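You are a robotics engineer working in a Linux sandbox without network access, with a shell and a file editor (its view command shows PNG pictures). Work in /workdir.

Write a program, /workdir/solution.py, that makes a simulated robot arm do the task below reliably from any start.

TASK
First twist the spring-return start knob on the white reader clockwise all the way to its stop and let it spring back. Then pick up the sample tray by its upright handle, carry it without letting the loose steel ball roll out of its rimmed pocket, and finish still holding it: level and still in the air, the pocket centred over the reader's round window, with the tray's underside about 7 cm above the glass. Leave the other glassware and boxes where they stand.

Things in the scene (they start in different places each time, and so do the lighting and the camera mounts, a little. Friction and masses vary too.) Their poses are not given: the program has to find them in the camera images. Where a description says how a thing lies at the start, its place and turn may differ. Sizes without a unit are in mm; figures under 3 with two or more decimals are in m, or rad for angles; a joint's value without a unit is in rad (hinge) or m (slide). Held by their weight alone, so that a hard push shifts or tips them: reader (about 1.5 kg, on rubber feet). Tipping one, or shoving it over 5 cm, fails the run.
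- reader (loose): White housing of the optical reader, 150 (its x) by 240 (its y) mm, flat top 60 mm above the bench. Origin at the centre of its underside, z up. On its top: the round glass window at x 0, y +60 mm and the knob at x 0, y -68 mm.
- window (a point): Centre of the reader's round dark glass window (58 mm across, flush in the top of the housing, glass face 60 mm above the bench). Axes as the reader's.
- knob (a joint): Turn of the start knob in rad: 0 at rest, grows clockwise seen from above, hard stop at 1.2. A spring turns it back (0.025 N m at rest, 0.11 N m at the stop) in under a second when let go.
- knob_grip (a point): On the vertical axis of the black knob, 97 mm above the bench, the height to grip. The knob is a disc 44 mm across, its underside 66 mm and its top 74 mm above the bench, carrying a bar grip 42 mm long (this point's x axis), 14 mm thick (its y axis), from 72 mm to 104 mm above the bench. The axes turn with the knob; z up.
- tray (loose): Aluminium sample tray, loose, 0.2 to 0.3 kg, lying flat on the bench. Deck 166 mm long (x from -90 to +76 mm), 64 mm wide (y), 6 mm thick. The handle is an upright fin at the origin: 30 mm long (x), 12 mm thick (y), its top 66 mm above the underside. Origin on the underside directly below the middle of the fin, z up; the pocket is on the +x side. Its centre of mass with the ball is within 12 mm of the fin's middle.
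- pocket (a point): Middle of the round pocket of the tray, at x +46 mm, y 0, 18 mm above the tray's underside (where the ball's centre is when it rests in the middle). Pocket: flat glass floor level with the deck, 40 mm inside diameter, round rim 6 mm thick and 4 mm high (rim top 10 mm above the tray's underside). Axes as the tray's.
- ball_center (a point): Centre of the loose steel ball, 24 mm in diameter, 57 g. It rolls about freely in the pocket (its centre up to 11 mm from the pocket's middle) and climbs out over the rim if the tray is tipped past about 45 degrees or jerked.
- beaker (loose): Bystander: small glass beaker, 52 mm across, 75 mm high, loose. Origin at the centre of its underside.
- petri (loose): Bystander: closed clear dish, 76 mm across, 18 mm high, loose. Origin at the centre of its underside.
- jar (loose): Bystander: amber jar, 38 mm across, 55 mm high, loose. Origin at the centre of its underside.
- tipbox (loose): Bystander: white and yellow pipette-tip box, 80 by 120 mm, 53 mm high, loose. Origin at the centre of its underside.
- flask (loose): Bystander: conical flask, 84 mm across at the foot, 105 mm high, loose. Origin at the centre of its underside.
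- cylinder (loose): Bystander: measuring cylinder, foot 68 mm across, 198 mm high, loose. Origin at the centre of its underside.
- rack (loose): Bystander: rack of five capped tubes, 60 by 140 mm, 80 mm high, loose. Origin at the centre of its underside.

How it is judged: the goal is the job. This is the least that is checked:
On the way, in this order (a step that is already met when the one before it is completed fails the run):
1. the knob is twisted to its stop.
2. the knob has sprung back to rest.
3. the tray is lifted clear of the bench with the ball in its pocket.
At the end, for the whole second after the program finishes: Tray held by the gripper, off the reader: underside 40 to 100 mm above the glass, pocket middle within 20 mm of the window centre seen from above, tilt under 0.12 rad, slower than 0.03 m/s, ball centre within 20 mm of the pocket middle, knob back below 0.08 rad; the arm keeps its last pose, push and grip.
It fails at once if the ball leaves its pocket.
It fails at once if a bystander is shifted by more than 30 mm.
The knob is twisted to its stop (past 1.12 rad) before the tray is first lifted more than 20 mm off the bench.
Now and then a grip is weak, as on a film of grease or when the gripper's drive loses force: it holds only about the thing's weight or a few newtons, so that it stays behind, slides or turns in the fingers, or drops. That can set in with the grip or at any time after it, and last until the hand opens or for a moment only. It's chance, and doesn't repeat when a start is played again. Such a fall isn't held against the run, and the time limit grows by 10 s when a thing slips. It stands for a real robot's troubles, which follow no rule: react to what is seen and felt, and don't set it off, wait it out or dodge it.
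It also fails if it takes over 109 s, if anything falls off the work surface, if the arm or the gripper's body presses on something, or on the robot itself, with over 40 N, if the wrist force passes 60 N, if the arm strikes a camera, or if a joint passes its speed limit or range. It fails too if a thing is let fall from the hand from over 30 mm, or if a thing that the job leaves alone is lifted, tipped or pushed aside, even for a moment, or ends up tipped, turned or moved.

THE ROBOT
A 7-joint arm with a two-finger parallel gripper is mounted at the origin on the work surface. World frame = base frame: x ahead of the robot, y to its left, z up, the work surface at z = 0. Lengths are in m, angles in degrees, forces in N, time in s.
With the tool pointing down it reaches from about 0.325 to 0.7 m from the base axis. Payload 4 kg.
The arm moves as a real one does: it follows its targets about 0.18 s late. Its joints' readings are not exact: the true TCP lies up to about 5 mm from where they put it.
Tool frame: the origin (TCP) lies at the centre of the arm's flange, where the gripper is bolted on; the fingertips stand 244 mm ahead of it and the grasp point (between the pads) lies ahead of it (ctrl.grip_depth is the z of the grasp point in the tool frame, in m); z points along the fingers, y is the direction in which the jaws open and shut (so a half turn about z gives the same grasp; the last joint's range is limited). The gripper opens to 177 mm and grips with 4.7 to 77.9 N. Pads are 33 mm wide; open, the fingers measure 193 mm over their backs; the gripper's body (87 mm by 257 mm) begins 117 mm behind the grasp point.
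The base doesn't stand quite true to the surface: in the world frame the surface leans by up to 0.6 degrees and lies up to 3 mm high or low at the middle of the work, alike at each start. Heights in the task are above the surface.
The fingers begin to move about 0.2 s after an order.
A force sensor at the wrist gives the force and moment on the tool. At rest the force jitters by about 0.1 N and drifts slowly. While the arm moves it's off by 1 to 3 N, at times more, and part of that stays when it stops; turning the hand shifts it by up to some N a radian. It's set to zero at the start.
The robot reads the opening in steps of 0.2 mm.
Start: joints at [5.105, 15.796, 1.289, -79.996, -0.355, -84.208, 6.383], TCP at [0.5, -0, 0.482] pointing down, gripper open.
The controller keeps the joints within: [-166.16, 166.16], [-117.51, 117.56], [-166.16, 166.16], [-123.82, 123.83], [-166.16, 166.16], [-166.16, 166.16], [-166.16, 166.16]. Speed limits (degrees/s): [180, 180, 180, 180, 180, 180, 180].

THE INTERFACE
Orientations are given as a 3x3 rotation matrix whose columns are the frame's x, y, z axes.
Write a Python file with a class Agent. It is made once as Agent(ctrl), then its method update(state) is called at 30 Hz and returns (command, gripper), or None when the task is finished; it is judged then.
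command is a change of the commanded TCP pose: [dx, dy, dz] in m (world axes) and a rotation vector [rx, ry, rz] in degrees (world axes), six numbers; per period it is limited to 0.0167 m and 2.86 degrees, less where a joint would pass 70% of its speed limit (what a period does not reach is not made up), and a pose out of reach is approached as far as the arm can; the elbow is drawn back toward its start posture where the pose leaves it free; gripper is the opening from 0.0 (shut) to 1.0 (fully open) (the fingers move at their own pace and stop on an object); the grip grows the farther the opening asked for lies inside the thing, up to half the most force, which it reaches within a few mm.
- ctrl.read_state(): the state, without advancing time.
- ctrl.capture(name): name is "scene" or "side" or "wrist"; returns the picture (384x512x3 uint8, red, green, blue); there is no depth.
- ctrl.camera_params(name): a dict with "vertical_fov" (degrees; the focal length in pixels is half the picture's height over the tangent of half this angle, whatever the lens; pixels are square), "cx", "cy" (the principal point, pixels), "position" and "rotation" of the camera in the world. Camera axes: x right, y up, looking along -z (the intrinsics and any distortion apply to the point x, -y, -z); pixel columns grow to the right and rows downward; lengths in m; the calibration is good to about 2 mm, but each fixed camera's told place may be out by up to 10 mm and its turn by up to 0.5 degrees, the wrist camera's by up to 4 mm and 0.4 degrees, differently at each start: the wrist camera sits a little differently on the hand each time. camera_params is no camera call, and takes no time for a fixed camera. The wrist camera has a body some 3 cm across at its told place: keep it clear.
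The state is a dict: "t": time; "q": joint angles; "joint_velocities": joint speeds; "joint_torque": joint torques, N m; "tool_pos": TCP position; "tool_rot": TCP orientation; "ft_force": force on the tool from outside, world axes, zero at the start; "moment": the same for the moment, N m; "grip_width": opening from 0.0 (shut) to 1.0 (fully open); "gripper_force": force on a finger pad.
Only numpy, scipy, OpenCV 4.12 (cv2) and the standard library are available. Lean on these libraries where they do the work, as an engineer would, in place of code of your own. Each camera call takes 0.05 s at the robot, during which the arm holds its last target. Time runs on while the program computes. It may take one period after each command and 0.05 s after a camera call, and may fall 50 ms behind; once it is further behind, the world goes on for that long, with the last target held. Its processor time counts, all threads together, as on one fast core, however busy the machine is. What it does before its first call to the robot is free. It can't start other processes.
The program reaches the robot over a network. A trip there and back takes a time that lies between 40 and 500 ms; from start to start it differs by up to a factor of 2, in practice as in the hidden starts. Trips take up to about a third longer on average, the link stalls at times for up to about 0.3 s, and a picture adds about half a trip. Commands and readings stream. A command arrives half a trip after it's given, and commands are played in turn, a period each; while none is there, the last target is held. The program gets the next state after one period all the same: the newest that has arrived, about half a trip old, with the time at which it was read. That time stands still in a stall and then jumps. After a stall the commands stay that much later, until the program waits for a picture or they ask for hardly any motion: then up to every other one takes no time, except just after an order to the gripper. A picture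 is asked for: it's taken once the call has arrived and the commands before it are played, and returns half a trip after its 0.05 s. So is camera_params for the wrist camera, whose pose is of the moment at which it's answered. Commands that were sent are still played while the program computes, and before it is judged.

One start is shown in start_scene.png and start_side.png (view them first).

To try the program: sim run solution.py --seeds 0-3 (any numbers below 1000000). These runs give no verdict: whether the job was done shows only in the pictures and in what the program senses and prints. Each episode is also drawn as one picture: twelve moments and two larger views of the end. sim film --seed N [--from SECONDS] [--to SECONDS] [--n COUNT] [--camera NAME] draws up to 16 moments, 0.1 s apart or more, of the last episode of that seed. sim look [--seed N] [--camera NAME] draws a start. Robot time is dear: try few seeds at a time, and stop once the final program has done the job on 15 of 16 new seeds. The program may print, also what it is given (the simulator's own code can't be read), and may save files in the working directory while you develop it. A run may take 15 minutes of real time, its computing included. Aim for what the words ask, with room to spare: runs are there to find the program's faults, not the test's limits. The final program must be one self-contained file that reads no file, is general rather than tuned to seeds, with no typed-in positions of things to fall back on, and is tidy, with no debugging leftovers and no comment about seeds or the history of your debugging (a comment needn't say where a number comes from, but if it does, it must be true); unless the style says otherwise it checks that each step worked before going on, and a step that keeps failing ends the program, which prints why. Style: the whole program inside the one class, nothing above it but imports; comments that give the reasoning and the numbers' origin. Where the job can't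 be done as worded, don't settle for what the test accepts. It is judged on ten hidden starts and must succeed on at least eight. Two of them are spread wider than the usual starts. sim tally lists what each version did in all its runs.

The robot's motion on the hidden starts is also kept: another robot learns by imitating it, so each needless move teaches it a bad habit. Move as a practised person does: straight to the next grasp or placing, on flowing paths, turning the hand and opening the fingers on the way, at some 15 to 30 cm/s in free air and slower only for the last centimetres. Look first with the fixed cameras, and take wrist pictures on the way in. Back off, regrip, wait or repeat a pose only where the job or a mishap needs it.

View /workdir/start_scene.png

View /workdir/start_side.png

```bash
cd /workdir; ls -la; sim --help; sim run --help; sim look --help; sim film --help; nproc; python3 -V
```

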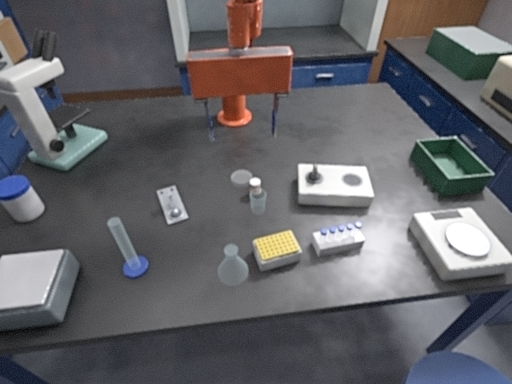

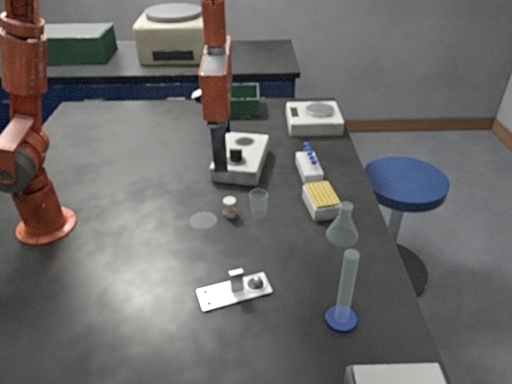

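```text
total 560
drwxr-xr-x  3 agent agent   4096 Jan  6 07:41 .
drwxr-xr-x 23 root  root    4096 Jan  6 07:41 ..
drwxr-xr-x  2 agent agent   4096 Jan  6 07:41 pics
-rw-r--r--  1 agent agent 286827 Jan  1  1970 start_scene.png
-rw-r--r--  1 agent agent 269200 Jan  1  1970 start_side.png
usage: sim [-h] {run,look,film,tally} ...

positional arguments:
  {run,look,film,tally}

options:
  -h, --help            show this help message and exit
usage: sim run [-h] [--seeds SEEDS] [--film] program

positional arguments:
  program

options:
  -h, --help     show this help message and exit
  --seeds SEEDS
  --film
usage: sim look [-h] [--seed SEED] [--camera CAMERA]

options:
  -h, --help       show this help message and exit
  --seed SEED
  --camera CAMERA
usage: sim film [-h] [--seed SEED] [--from START] [--to STOP] [--n N]
                [--camera CAMERA]

options:
  -h, --help       show this help message and exit
  --seed SEED
  --from START
  --to STOP
  --n N
  --camera CAMERA
4
Python 3.13.15
```

```bash
cd /workdir; sim look --seed 1; sim look --seed 2 --camera wrist; ls pics; sim tally
```

```text
picture: /workdir/pics/look_1.png
picture: /workdir/pics/look_2.png
look_1.png
look_2.png
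no runs yet
```

View /workdir/pics/look_1.png

View /workdir/pics/look_2.png

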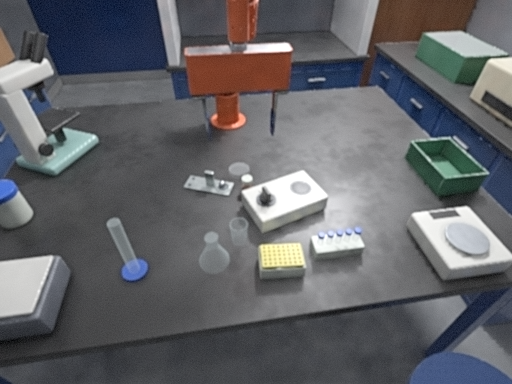

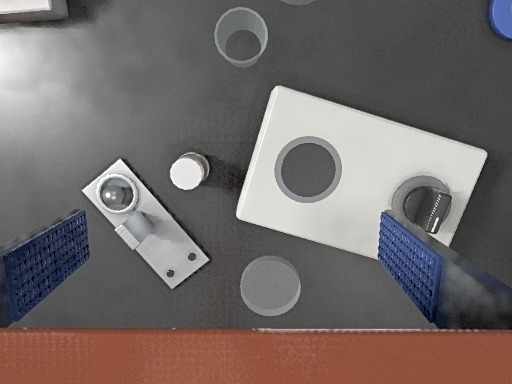

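```bash
cd /workdir; mkdir -p data; cat > grab.py <<'E'
import numpy as np, pickle, os, time
class Agent:
    def __init__(s, ctrl): s.c=ctrl
    def update(s, st):
        c=s.c; d={'st':st,'gd':c.grip_depth}
        for n in ('scene','side','wrist'):
            d[n]=(c.capture(n), c.camera_params(n))
            print(n,c.read_state()['t'])
        k=len([f for f in os.listdir('data') if f.startswith('s')])
        while True:
            try:
                f=open('data/s%02d.pkl'%k,'xb'); break
            except FileExistsError: k+=1
        pickle.dump(d,f); f.close()
        print(k, st, c.grip_depth, [d[n][1] for n in ('scene','side','wrist')], [a for a in dir(c) if a[0]!='_'])
        return None
E
sim run grab.py --seeds 0-1; ls data
```

```text
seed 0: ran (2.7 s)
  peaks (forces smoothed over 0.04 s; joint_speed as a share of its limit): {'wrist_N': 0.19, 'joint_speed': 0.0}
  printed:
    scene 0.2667
    side 0.6667
    wrist 1.3
    0 {'t': 0.0, 'q': array([  5.20462818,  15.79829249,   1.49503419, -80.00282868,
            -0.22954945, -84.1525162 ,   6.36904435]), 'joint_velocities': array([ 0.10538888, -0.06632634,  0.08104791,  0.00843679, -0.00474892,
            0.07472062,  0.01096167]), 'joint_torque': array([-1.82452173e-01, -2.87245784e+01, -1.02690323e+00,  1.54521919e+01,
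           -1.04660744e+00,  6.40565506e-02,  1.90702032e-02]), 'tool_pos': array([0.5003156 , 0.00269415, 0.48203523]), 'tool_rot': array([[ 9.99986394e-01,  5.18917052e-03,  5.32460579e-04],
           [ 5.18744044e-03, -9.99981423e-01,  3.20072112e-03],
           [ 5.49059775e-04, -3.19791547e-03, -9.99994736e-01]]), 'ft_force': array([0., 0., 0.]), 'moment': array([-0.00220189, -0.00142426, -0.00331199]), 'gripper_force': 0.0, 'grip_width': 1.000304396843292} 0.2323 [{'vertical_fov': 62.89242864648928, 'cx': 255.5470952133702, 'cy': 192.23045355287812, 'position': array([ 1.28845602, -0.06803538,  0.77504677]), 'rotation': array([[ 0.11942971, -0.69165474,  0.71228524],
           [ 0.99274387,  0.07307101, -0.09549994],
           [ 0.01400558,  0.71852233,  0.69536286]])}, {'vertical_fov': 48.589030593284896, 'cx': 260.5994220072247, 'cy': 195.88548989176772, 'position': array([ 0.59026929, -0.9280874 ,  0.7214808 ]), 'rotation': array([[ 9.99994943e-01,  2.44044059e-03, -2.03938006e-03],
           [-3.05770872e-03,  5.61365472e-01, -8.27562358e-01],
           [-8.74779216e-04,  8.27564409e-01,  5.61370095e-01]])}, {'vertical_fov': 53.44730747895726, 'cx': 255.44778996132627, 'cy': 192.40584238971545, 'position': array([ 0.57277362, -0.01124405,  0.46283739]), 'rotation': array([[ 0.00492842,  0.97789569,  0.20903522],
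           [-0.99998347,  0.00543865, -0.00186616],
           [-0.00296178, -0.20902256,  0.97790633]])}] ['IKError', 'camera_params', 'capture', 'grip_depth', 'read_state']
seed 1: ran (3.18 s)
  peaks (forces smoothed over 0.04 s; joint_speed as a share of its limit): {'wrist_N': 0.19, 'joint_speed': 0.0}
  printed:
    scene 0.375
    side 0.8417
    wrist 1.7333
    1 {'t': 0.0, 'q': array([  5.20516813,  15.79878732,   1.49428119, -80.00336614,
            -0.22939692, -84.15108802,   6.36797711]), 'joint_velocities': array([ 0.11570577, -0.04012514,  0.21565177,  0.069471  ,  0.00410716,
            0.02116791,  0.03117434]), 'joint_torque': array([-1.81029514e-01, -2.87139925e+01, -1.02181419e+00,  1.54647933e+01,
           -1.03717763e+00,  6.81222899e-02,  1.89044560e-02]), 'tool_pos': array([0.50031866, 0.00269416, 0.48202767]), 'tool_rot': array([[ 9.99986312e-01,  5.20431710e-03,  5.39327892e-04],
           [ 5.20256493e-03, -9.99981344e-01,  3.20081141e-03],
           [ 5.55975868e-04, -3.19796171e-03, -9.99994732e-01]]), 'ft_force': array([0., 0., 0.]), 'moment': array([ 0.0032683 , -0.00747773,  0.00221236]), 'gripper_force': 0.0, 'grip_width': 1.000304396843292} 0.2323 [{'vertical_fov': 62.89242864648928, 'cx': 255.5470952133702, 'cy': 192.23045355287812, 'position': array([ 1.29273536, -0.08798769,  0.73267662]), 'rotation': array([[ 0.15705788, -0.67049693,  0.72509771],
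           [ 0.9874683 ,  0.09511966, -0.12593094],
           [ 0.01546526,  0.73578945,  0.67703375]])}, {'vertical_fov': 48.589030593284896, 'cx': 260.5994220072247, 'cy': 195.88548989176772, 'position': array([ 0.59003402, -0.91427789,  0.73647752]), 'rotation': array([[ 0.99923375,  0.0390426 , -0.00275485],
           [-0.02466877,  0.57358545, -0.81877419],
           [-0.03038693,  0.81821477,  0.57410908]])}, {'vertical_fov': 53.44730747895726, 'cx': 255.44778996132627, 'cy': 192.40584238971545, 'position': array([ 0.57277318, -0.01124751,  0.46283896]), 'rotation': array([[ 0.00492758,  0.97789572,  0.20903509],
           [-0.99998348,  0.00543771, -0.00186575],
           [-0.00296118, -0.20902245,  0.97790636]])}] ['IKError', 'camera_params', 'capture', 'grip_depth', 'read_state']
2 run
s00.pkl
s01.pkl
```

```bash
cd /workdir; sed -i '/print(/d' grab.py; sed -i 's/        return None/        print(k); return None/' grab.py; sim run grab.py --seeds 2-15 | grep -v -e peaks -e printed | paste - - ; cat > mont.py <<'E'
import pickle,glob,cv2,numpy as np
D=[pickle.load(open(f,'rb')) for f in sorted(glob.glob('data/s*.pkl'))]
for n in ('scene','side','wrist'):
    ims=[d[n][0] for d in D]
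    cv2.imwrite(f'pics/m_{n}.png',np.vstack([np.hstack(ims[i:i+4]) for i in range(0,16,4)])[...,::-1])
E
python3 mont.py
```

```text
seed 2: ran (3.33 s)	    2
seed 3: ran (2.97 s)	    4
seed 4: ran (3.08 s)	    3
seed 5: ran (3.15 s)	    5
seed 6: ran (3.2 s)	    6
seed 7: ran (2.6 s)	    7
seed 8: ran (2.75 s)	    8
seed 9: ran (3.22 s)	    9
seed 10: ran (2.79 s)	    10
seed 11: ran (2.57 s)	    11
seed 12: ran (2.56 s)	    12
seed 13: ran (2.88 s)	    13
seed 14: ran (2.58 s)	    14
seed 15: ran (2.87 s)	    15
14 run
```

View /workdir/pics/m_scene.png

View /workdir/pics/m_side.png

View /workdir/pics/m_wrist.png

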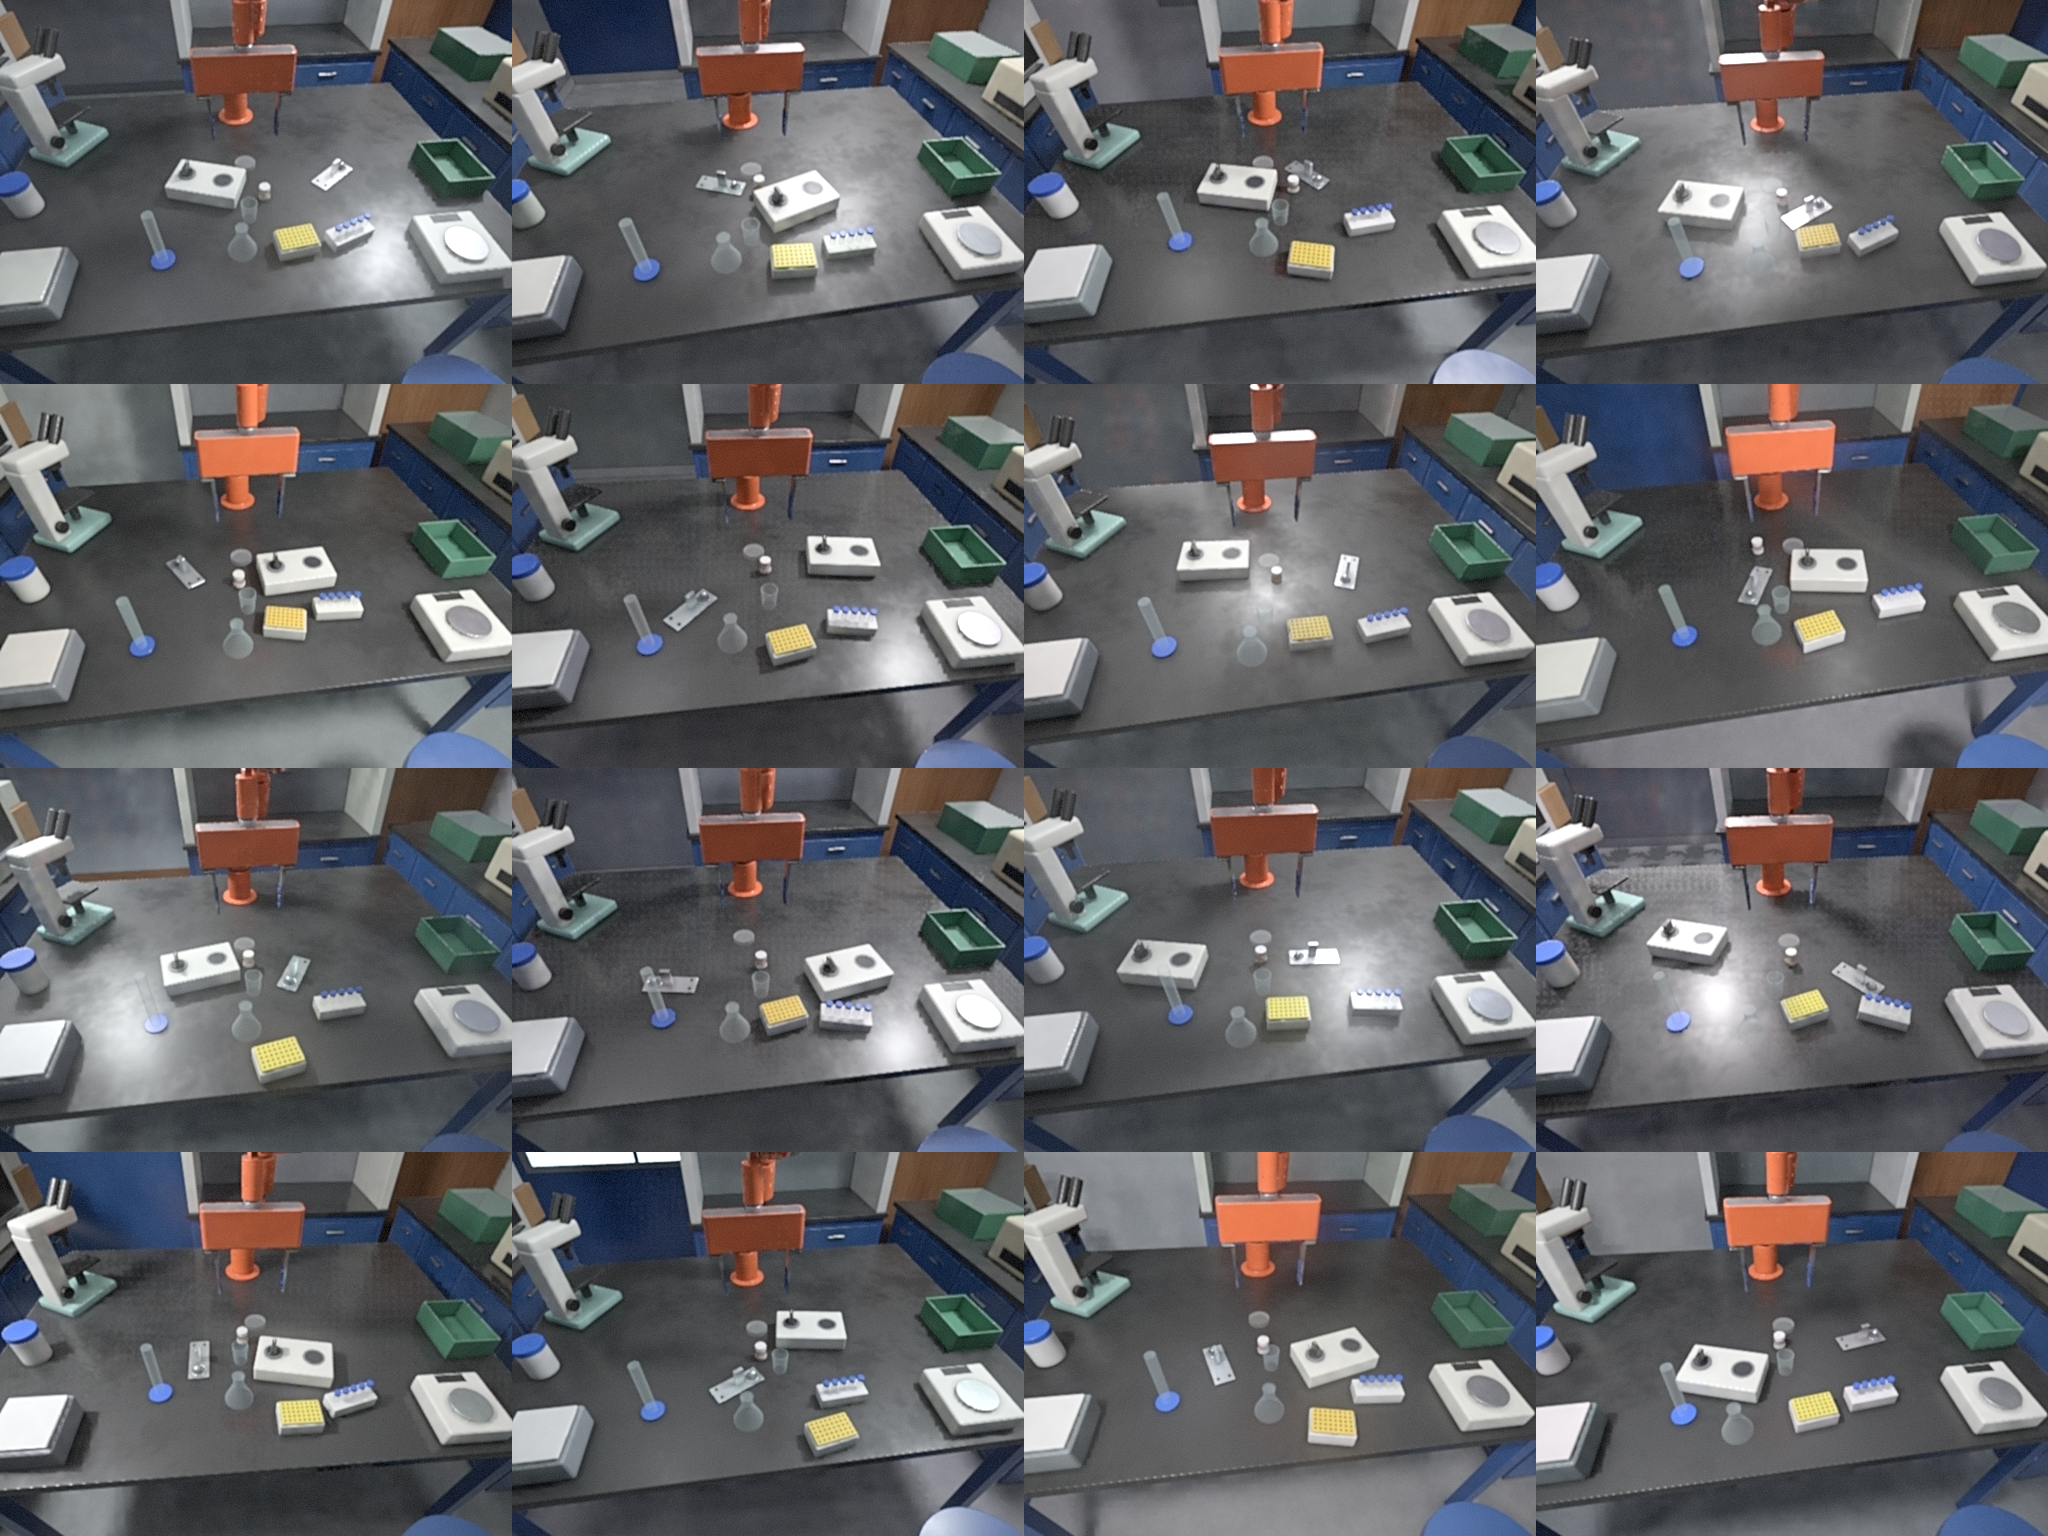

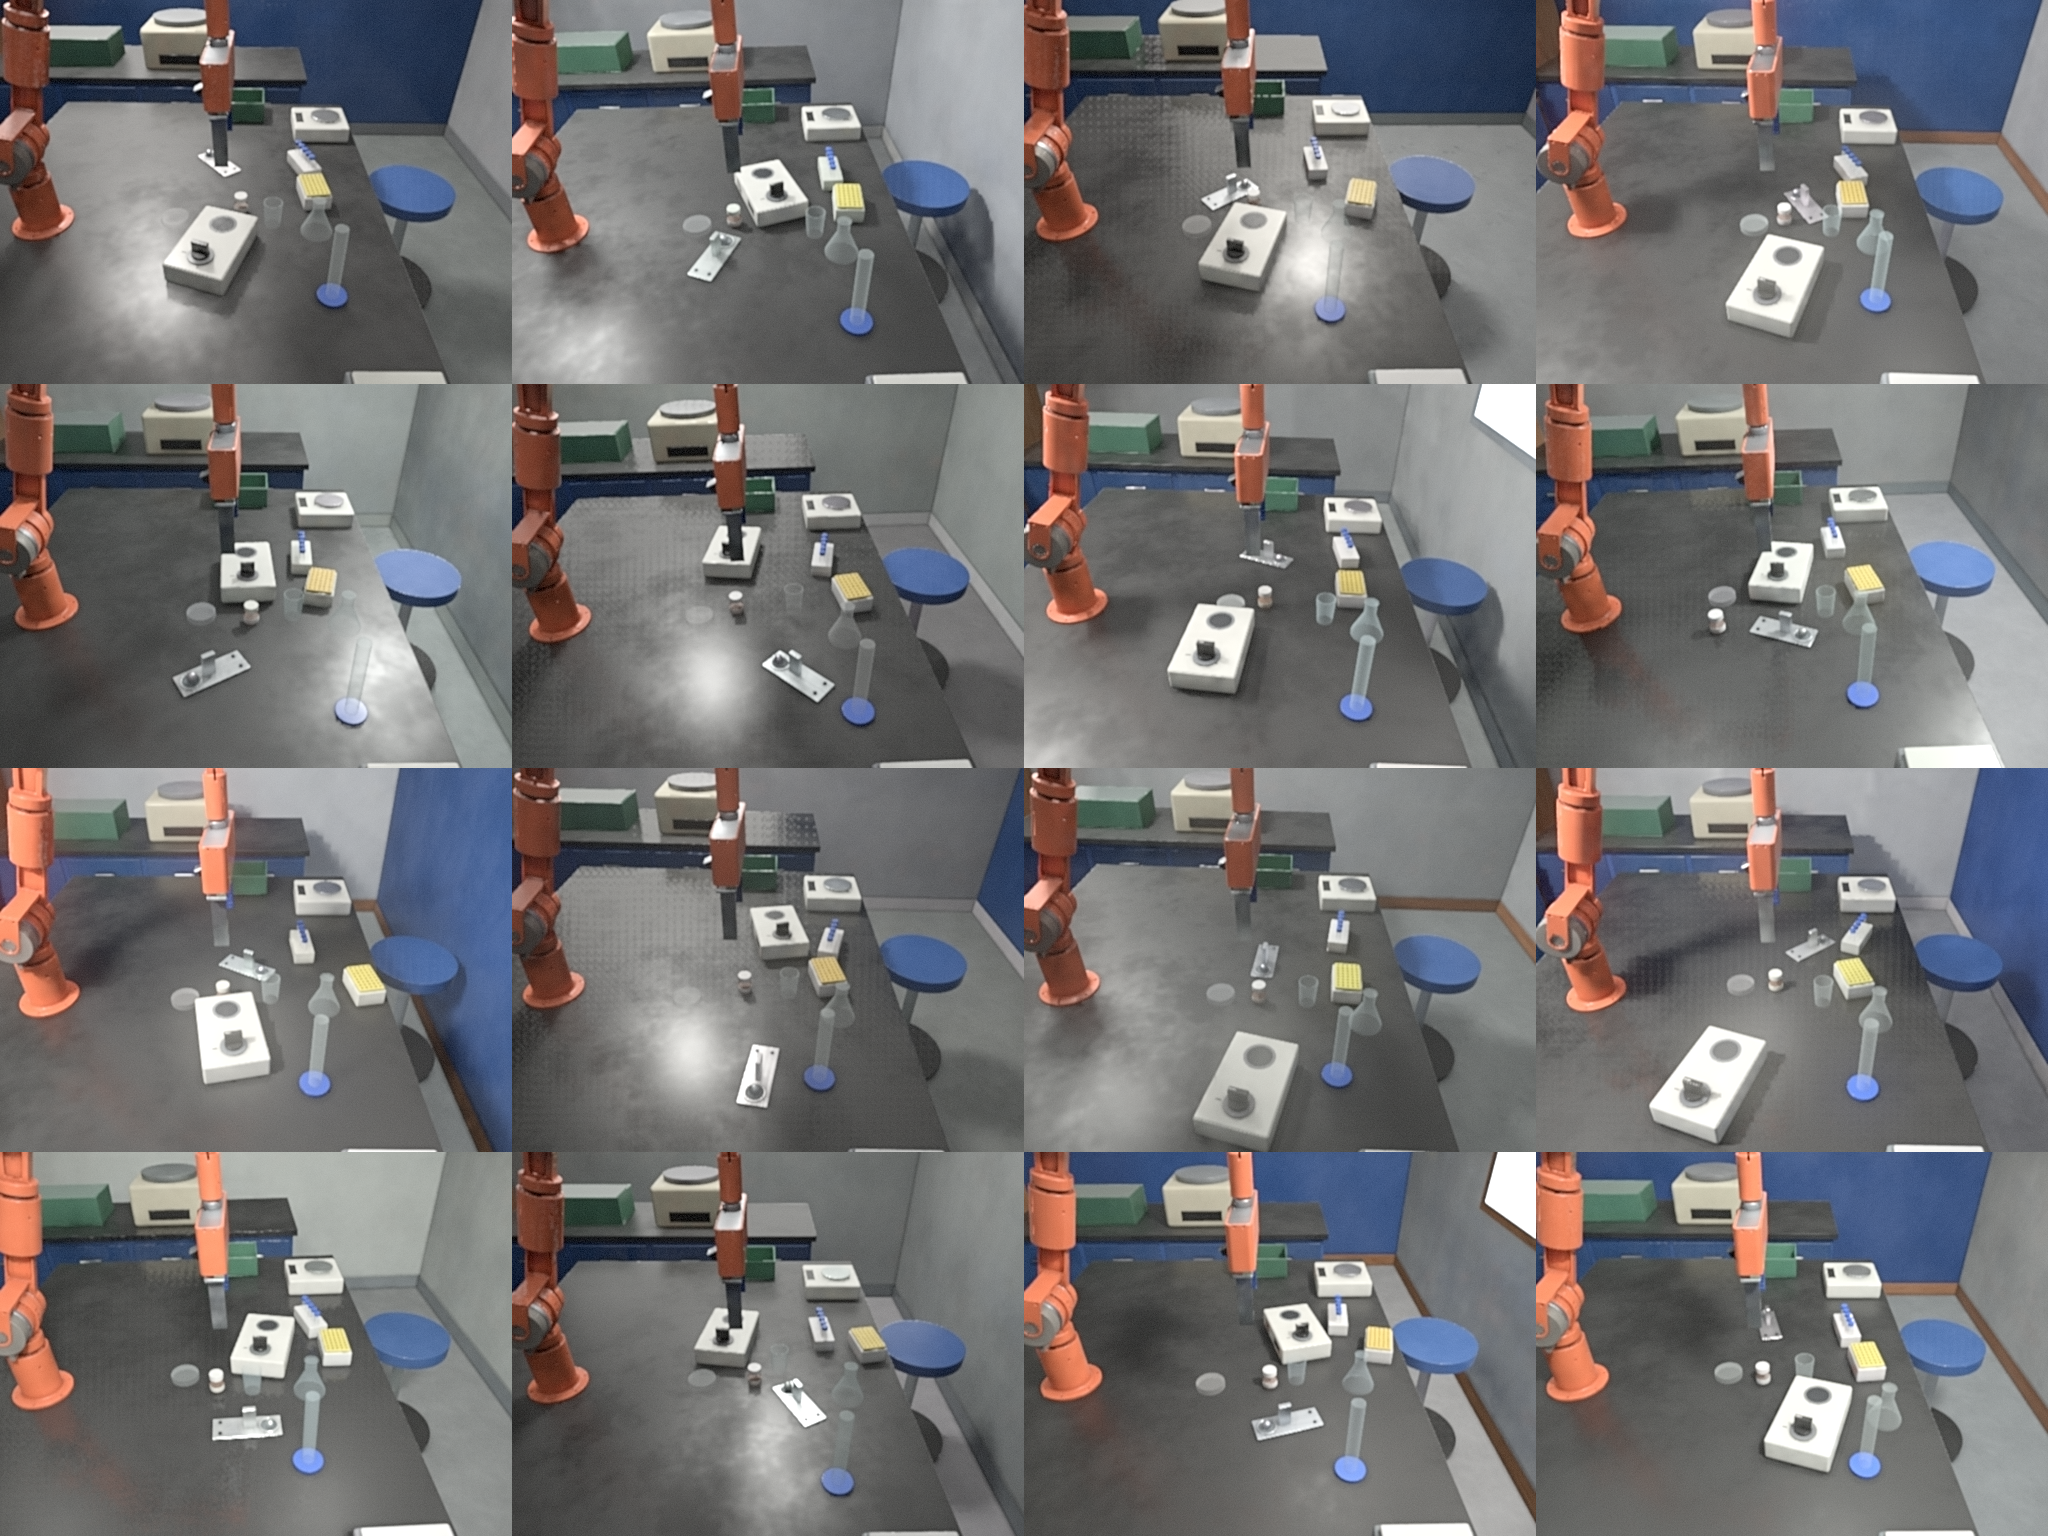

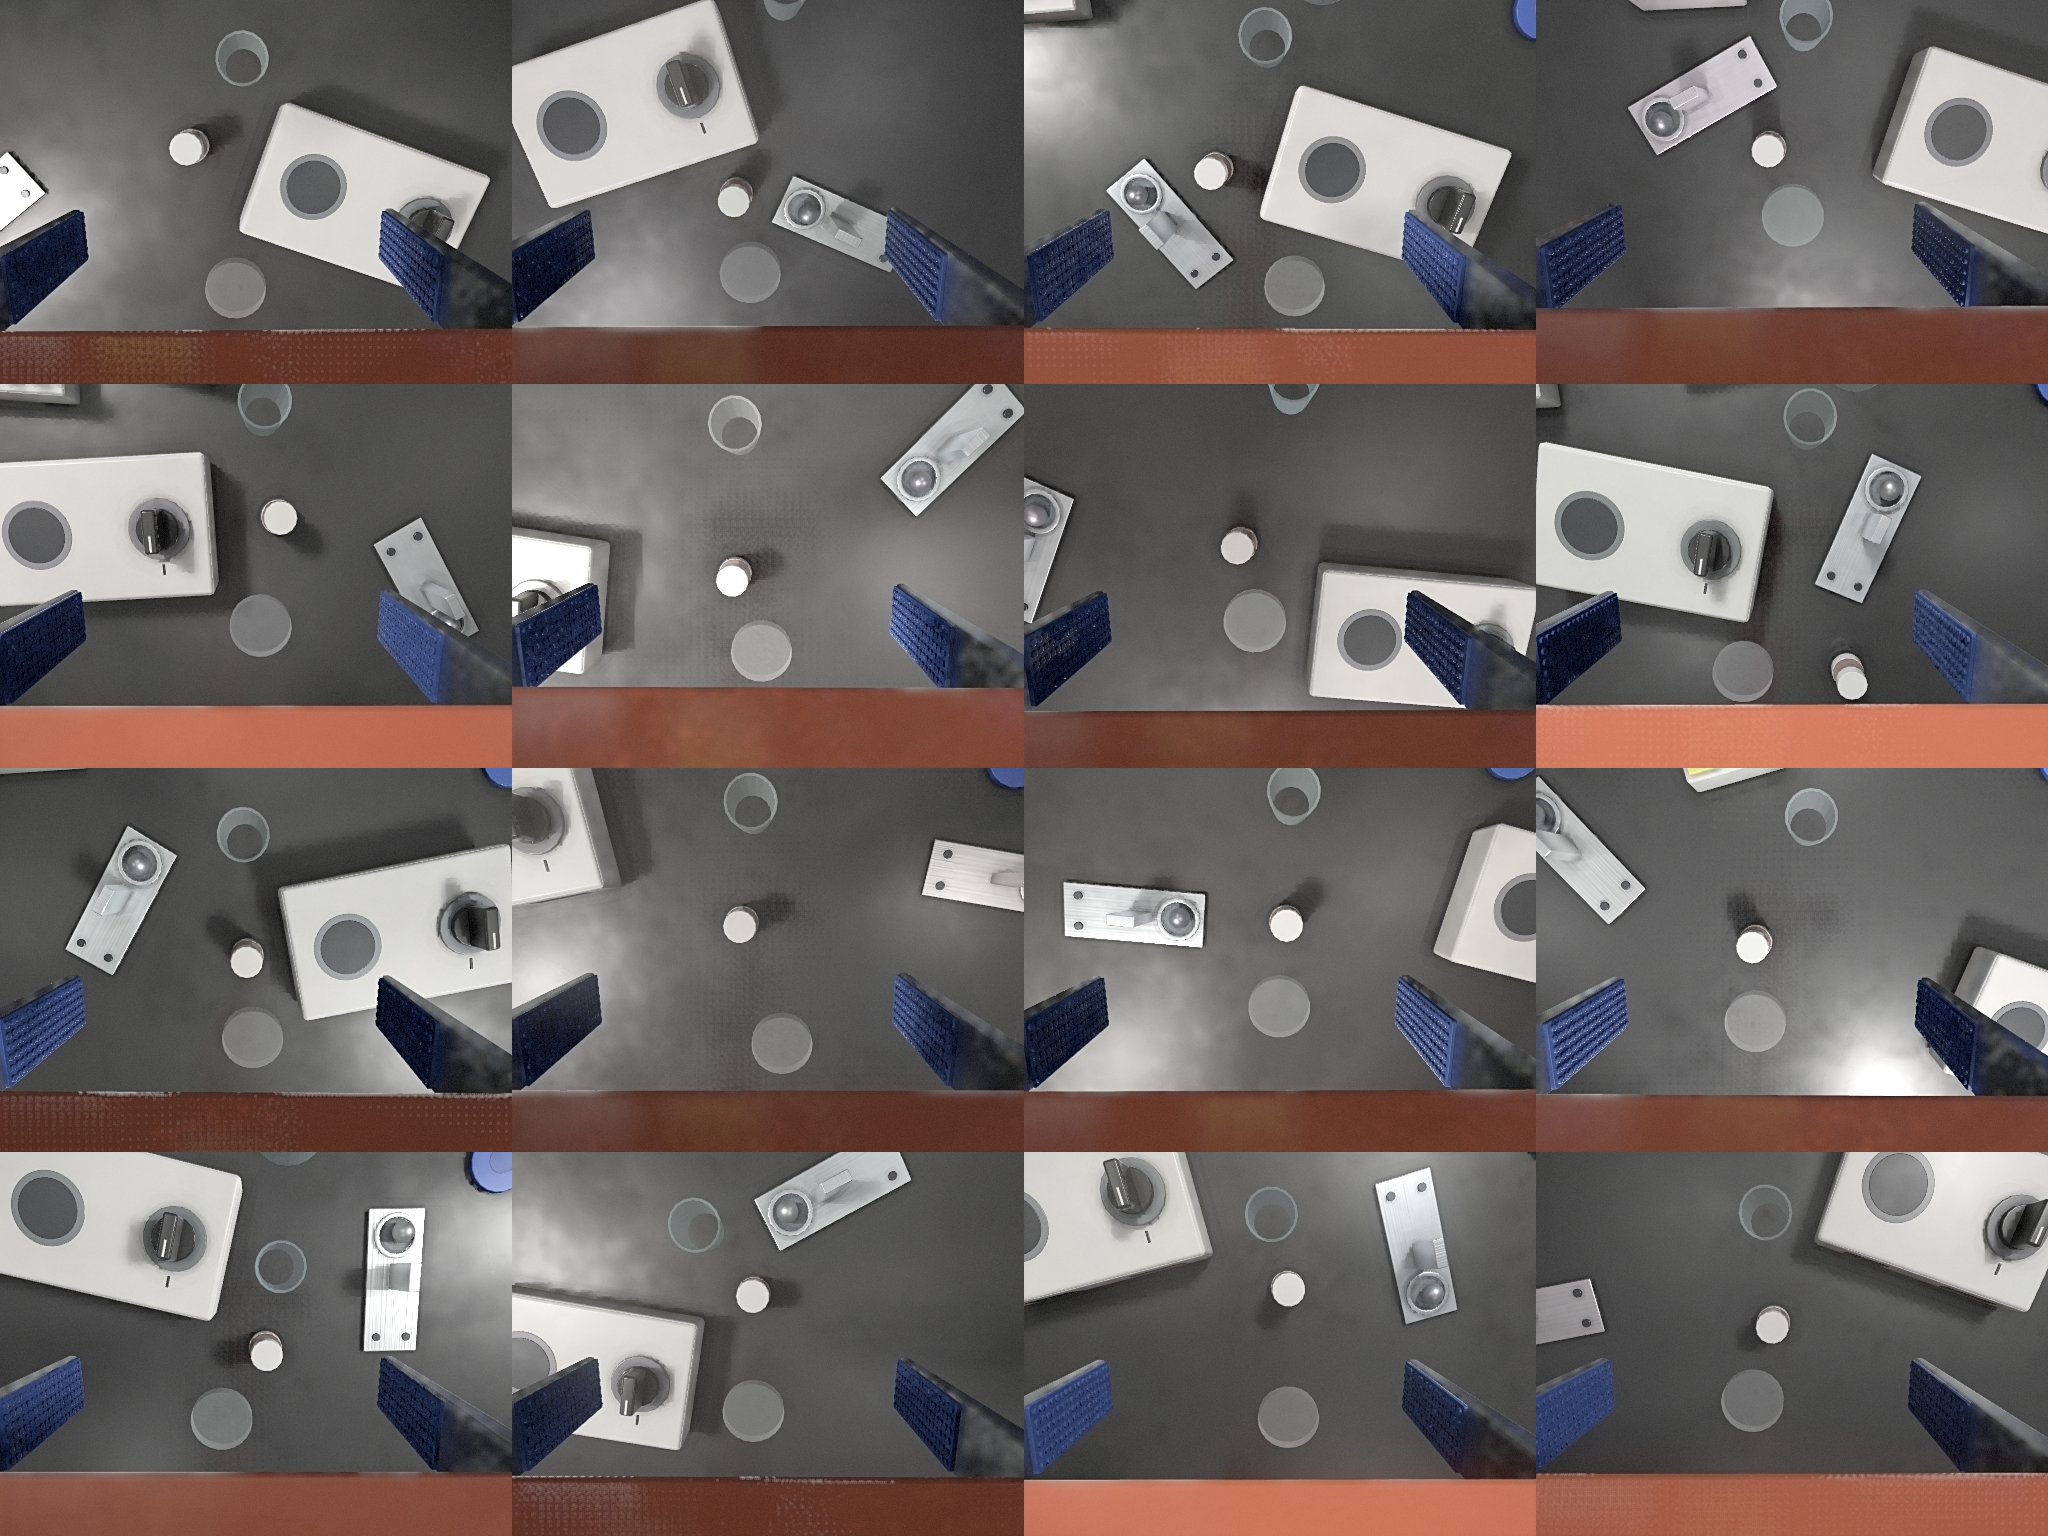

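```bash
cd /workdir; cat > u.py <<'E'
import pickle,glob,cv2,numpy as np
D=[pickle.load(open(f,'rb')) for f in sorted(glob.glob('data/s*.pkl'))]
def proj(c,P):
    q=(P-c['position'])@c['rotation']; f=192/np.tan(np.radians(c['vertical_fov'])/2)
    return np.stack([c['cx']+f*q[...,0]/-q[...,2], c['cy']+f*q[...,1]/q[...,2]],-1)
def rect(im,c,z,x0,x1,y0,y1,r):
    X,Y=np.meshgrid(np.arange(x1,x0,-r),np.arange(y1,y0,-r),indexing='ij')
    uv=proj(c,np.stack([X,Y,X*0+z],-1)).astype('f4')
    return cv2.remap(im,uv,None,cv2.INTER_CUBIC)
E
cat > t.py <<'E'
from u import *
rows=[]
for k in (0,5,9,12):
    d=D[k]; r=[]
    for n in ('scene','side','wrist'):
        im=rect(*d[n],0.006,0.25,0.9,-0.5,0.5,0.0015)
        for x in np.arange(.3,.9,.1):
            for y in np.arange(-.4,.5,.1): cv2.circle(im,(int((.5-y)/.0015),int((.9-x)/.0015)),1,(255,0,0),-1)
        r.append(im)
    rows.append(np.hstack(r))
cv2.imwrite('pics/t.png',np.vstack(rows)[...,::-1])
cv2.imwrite('pics/t2.png',cv2.resize(np.vstack([D[7]['wrist'][0],D[10]['wrist'][0]]),None,fx=2.5,fy=2.5,interpolation=cv2.INTER_CUBIC)[...,::-1])
for d in D:
    s=d['st'];c=d['wrist'][1]
    print(np.round(s['tool_pos'],4),np.round(s['tool_rot'].T@(c['position']-s['tool_pos']),4),round(c['vertical_fov'],2),round(c['cx'],2),np.round(d['scene'][1]['position'],3),round(d['scene'][1]['vertical_fov'],2))
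print(s['tool_rot'].T@c['rotation'])
E
python3 t.py
```

View /workdir/pics/t.png

View /workdir/pics/t2.png

```text
[0.5003 0.0027 0.482 ] [0.0724 0.0144 0.0192] 53.45 255.45 [ 1.288 -0.068  0.775] 62.89
[0.5003 0.0027 0.482 ] [0.0724 0.0144 0.0192] 53.45 255.45 [ 1.293 -0.088  0.733] 62.89
[0.5003 0.0027 0.482 ] [0.0724 0.0144 0.0192] 53.45 255.45 [ 1.306 -0.059  0.757] 62.89
[0.5003 0.0027 0.482 ] [0.0724 0.0144 0.0192] 53.45 255.45 [ 1.304 -0.049  0.762] 62.89
[0.5003 0.0027 0.482 ] [0.0724 0.0144 0.0192] 53.45 255.45 [ 1.307 -0.073  0.758] 62.89
[0.5003 0.0027 0.482 ] [0.0724 0.0144 0.0192] 53.45 255.45 [ 1.297 -0.078  0.759] 62.89
[0.5003 0.0027 0.482 ] [0.0724 0.0144 0.0192] 53.45 255.45 [ 1.291 -0.07   0.767] 62.89
[0.5003 0.0027 0.482 ] [0.0724 0.0144 0.0192] 53.45 255.45 [ 1.281 -0.082  0.733] 62.89
[0.5003 0.0027 0.482 ] [0.0724 0.0144 0.0192] 53.45 255.45 [ 1.324 -0.066  0.733] 62.89
[0.5003 0.0027 0.482 ] [0.0724 0.0144 0.0192] 53.45 255.45 [ 1.293 -0.059  0.746] 62.89
[0.5003 0.0027 0.482 ] [0.0724 0.0144 0.0192] 53.45 255.45 [ 1.291 -0.059  0.758] 62.89
[0.5003 0.0027 0.482 ] [0.0724 0.0144 0.0192] 53.45 255.45 [ 1.282 -0.05   0.757] 62.89
[0.5003 0.0027 0.482 ] [0.0724 0.0144 0.0192] 53.45 255.45 [ 1.294 -0.059  0.767] 62.89
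[0.5003 0.0027 0.482 ] [0.0724 0.0144 0.0192] 53.45 255.45 [ 1.311 -0.064  0.762] 62.89
[0.5003 0.0027 0.482 ] [0.0724 0.0144 0.0192] 53.45 255.45 [ 1.306 -0.075  0.752] 62.89
[0.5003 0.0027 0.482 ] [0.0724 0.0144 0.0192] 53.45 255.45 [ 1.289 -0.092  0.742] 62.89
[[-2.56691826e-04  9.77791417e-01  2.09580243e-01]
 [ 9.99999939e-01  3.00389333e-04 -1.76668856e-04]
 [-2.35700961e-04  2.09580185e-01 -9.77791435e-01]]
```

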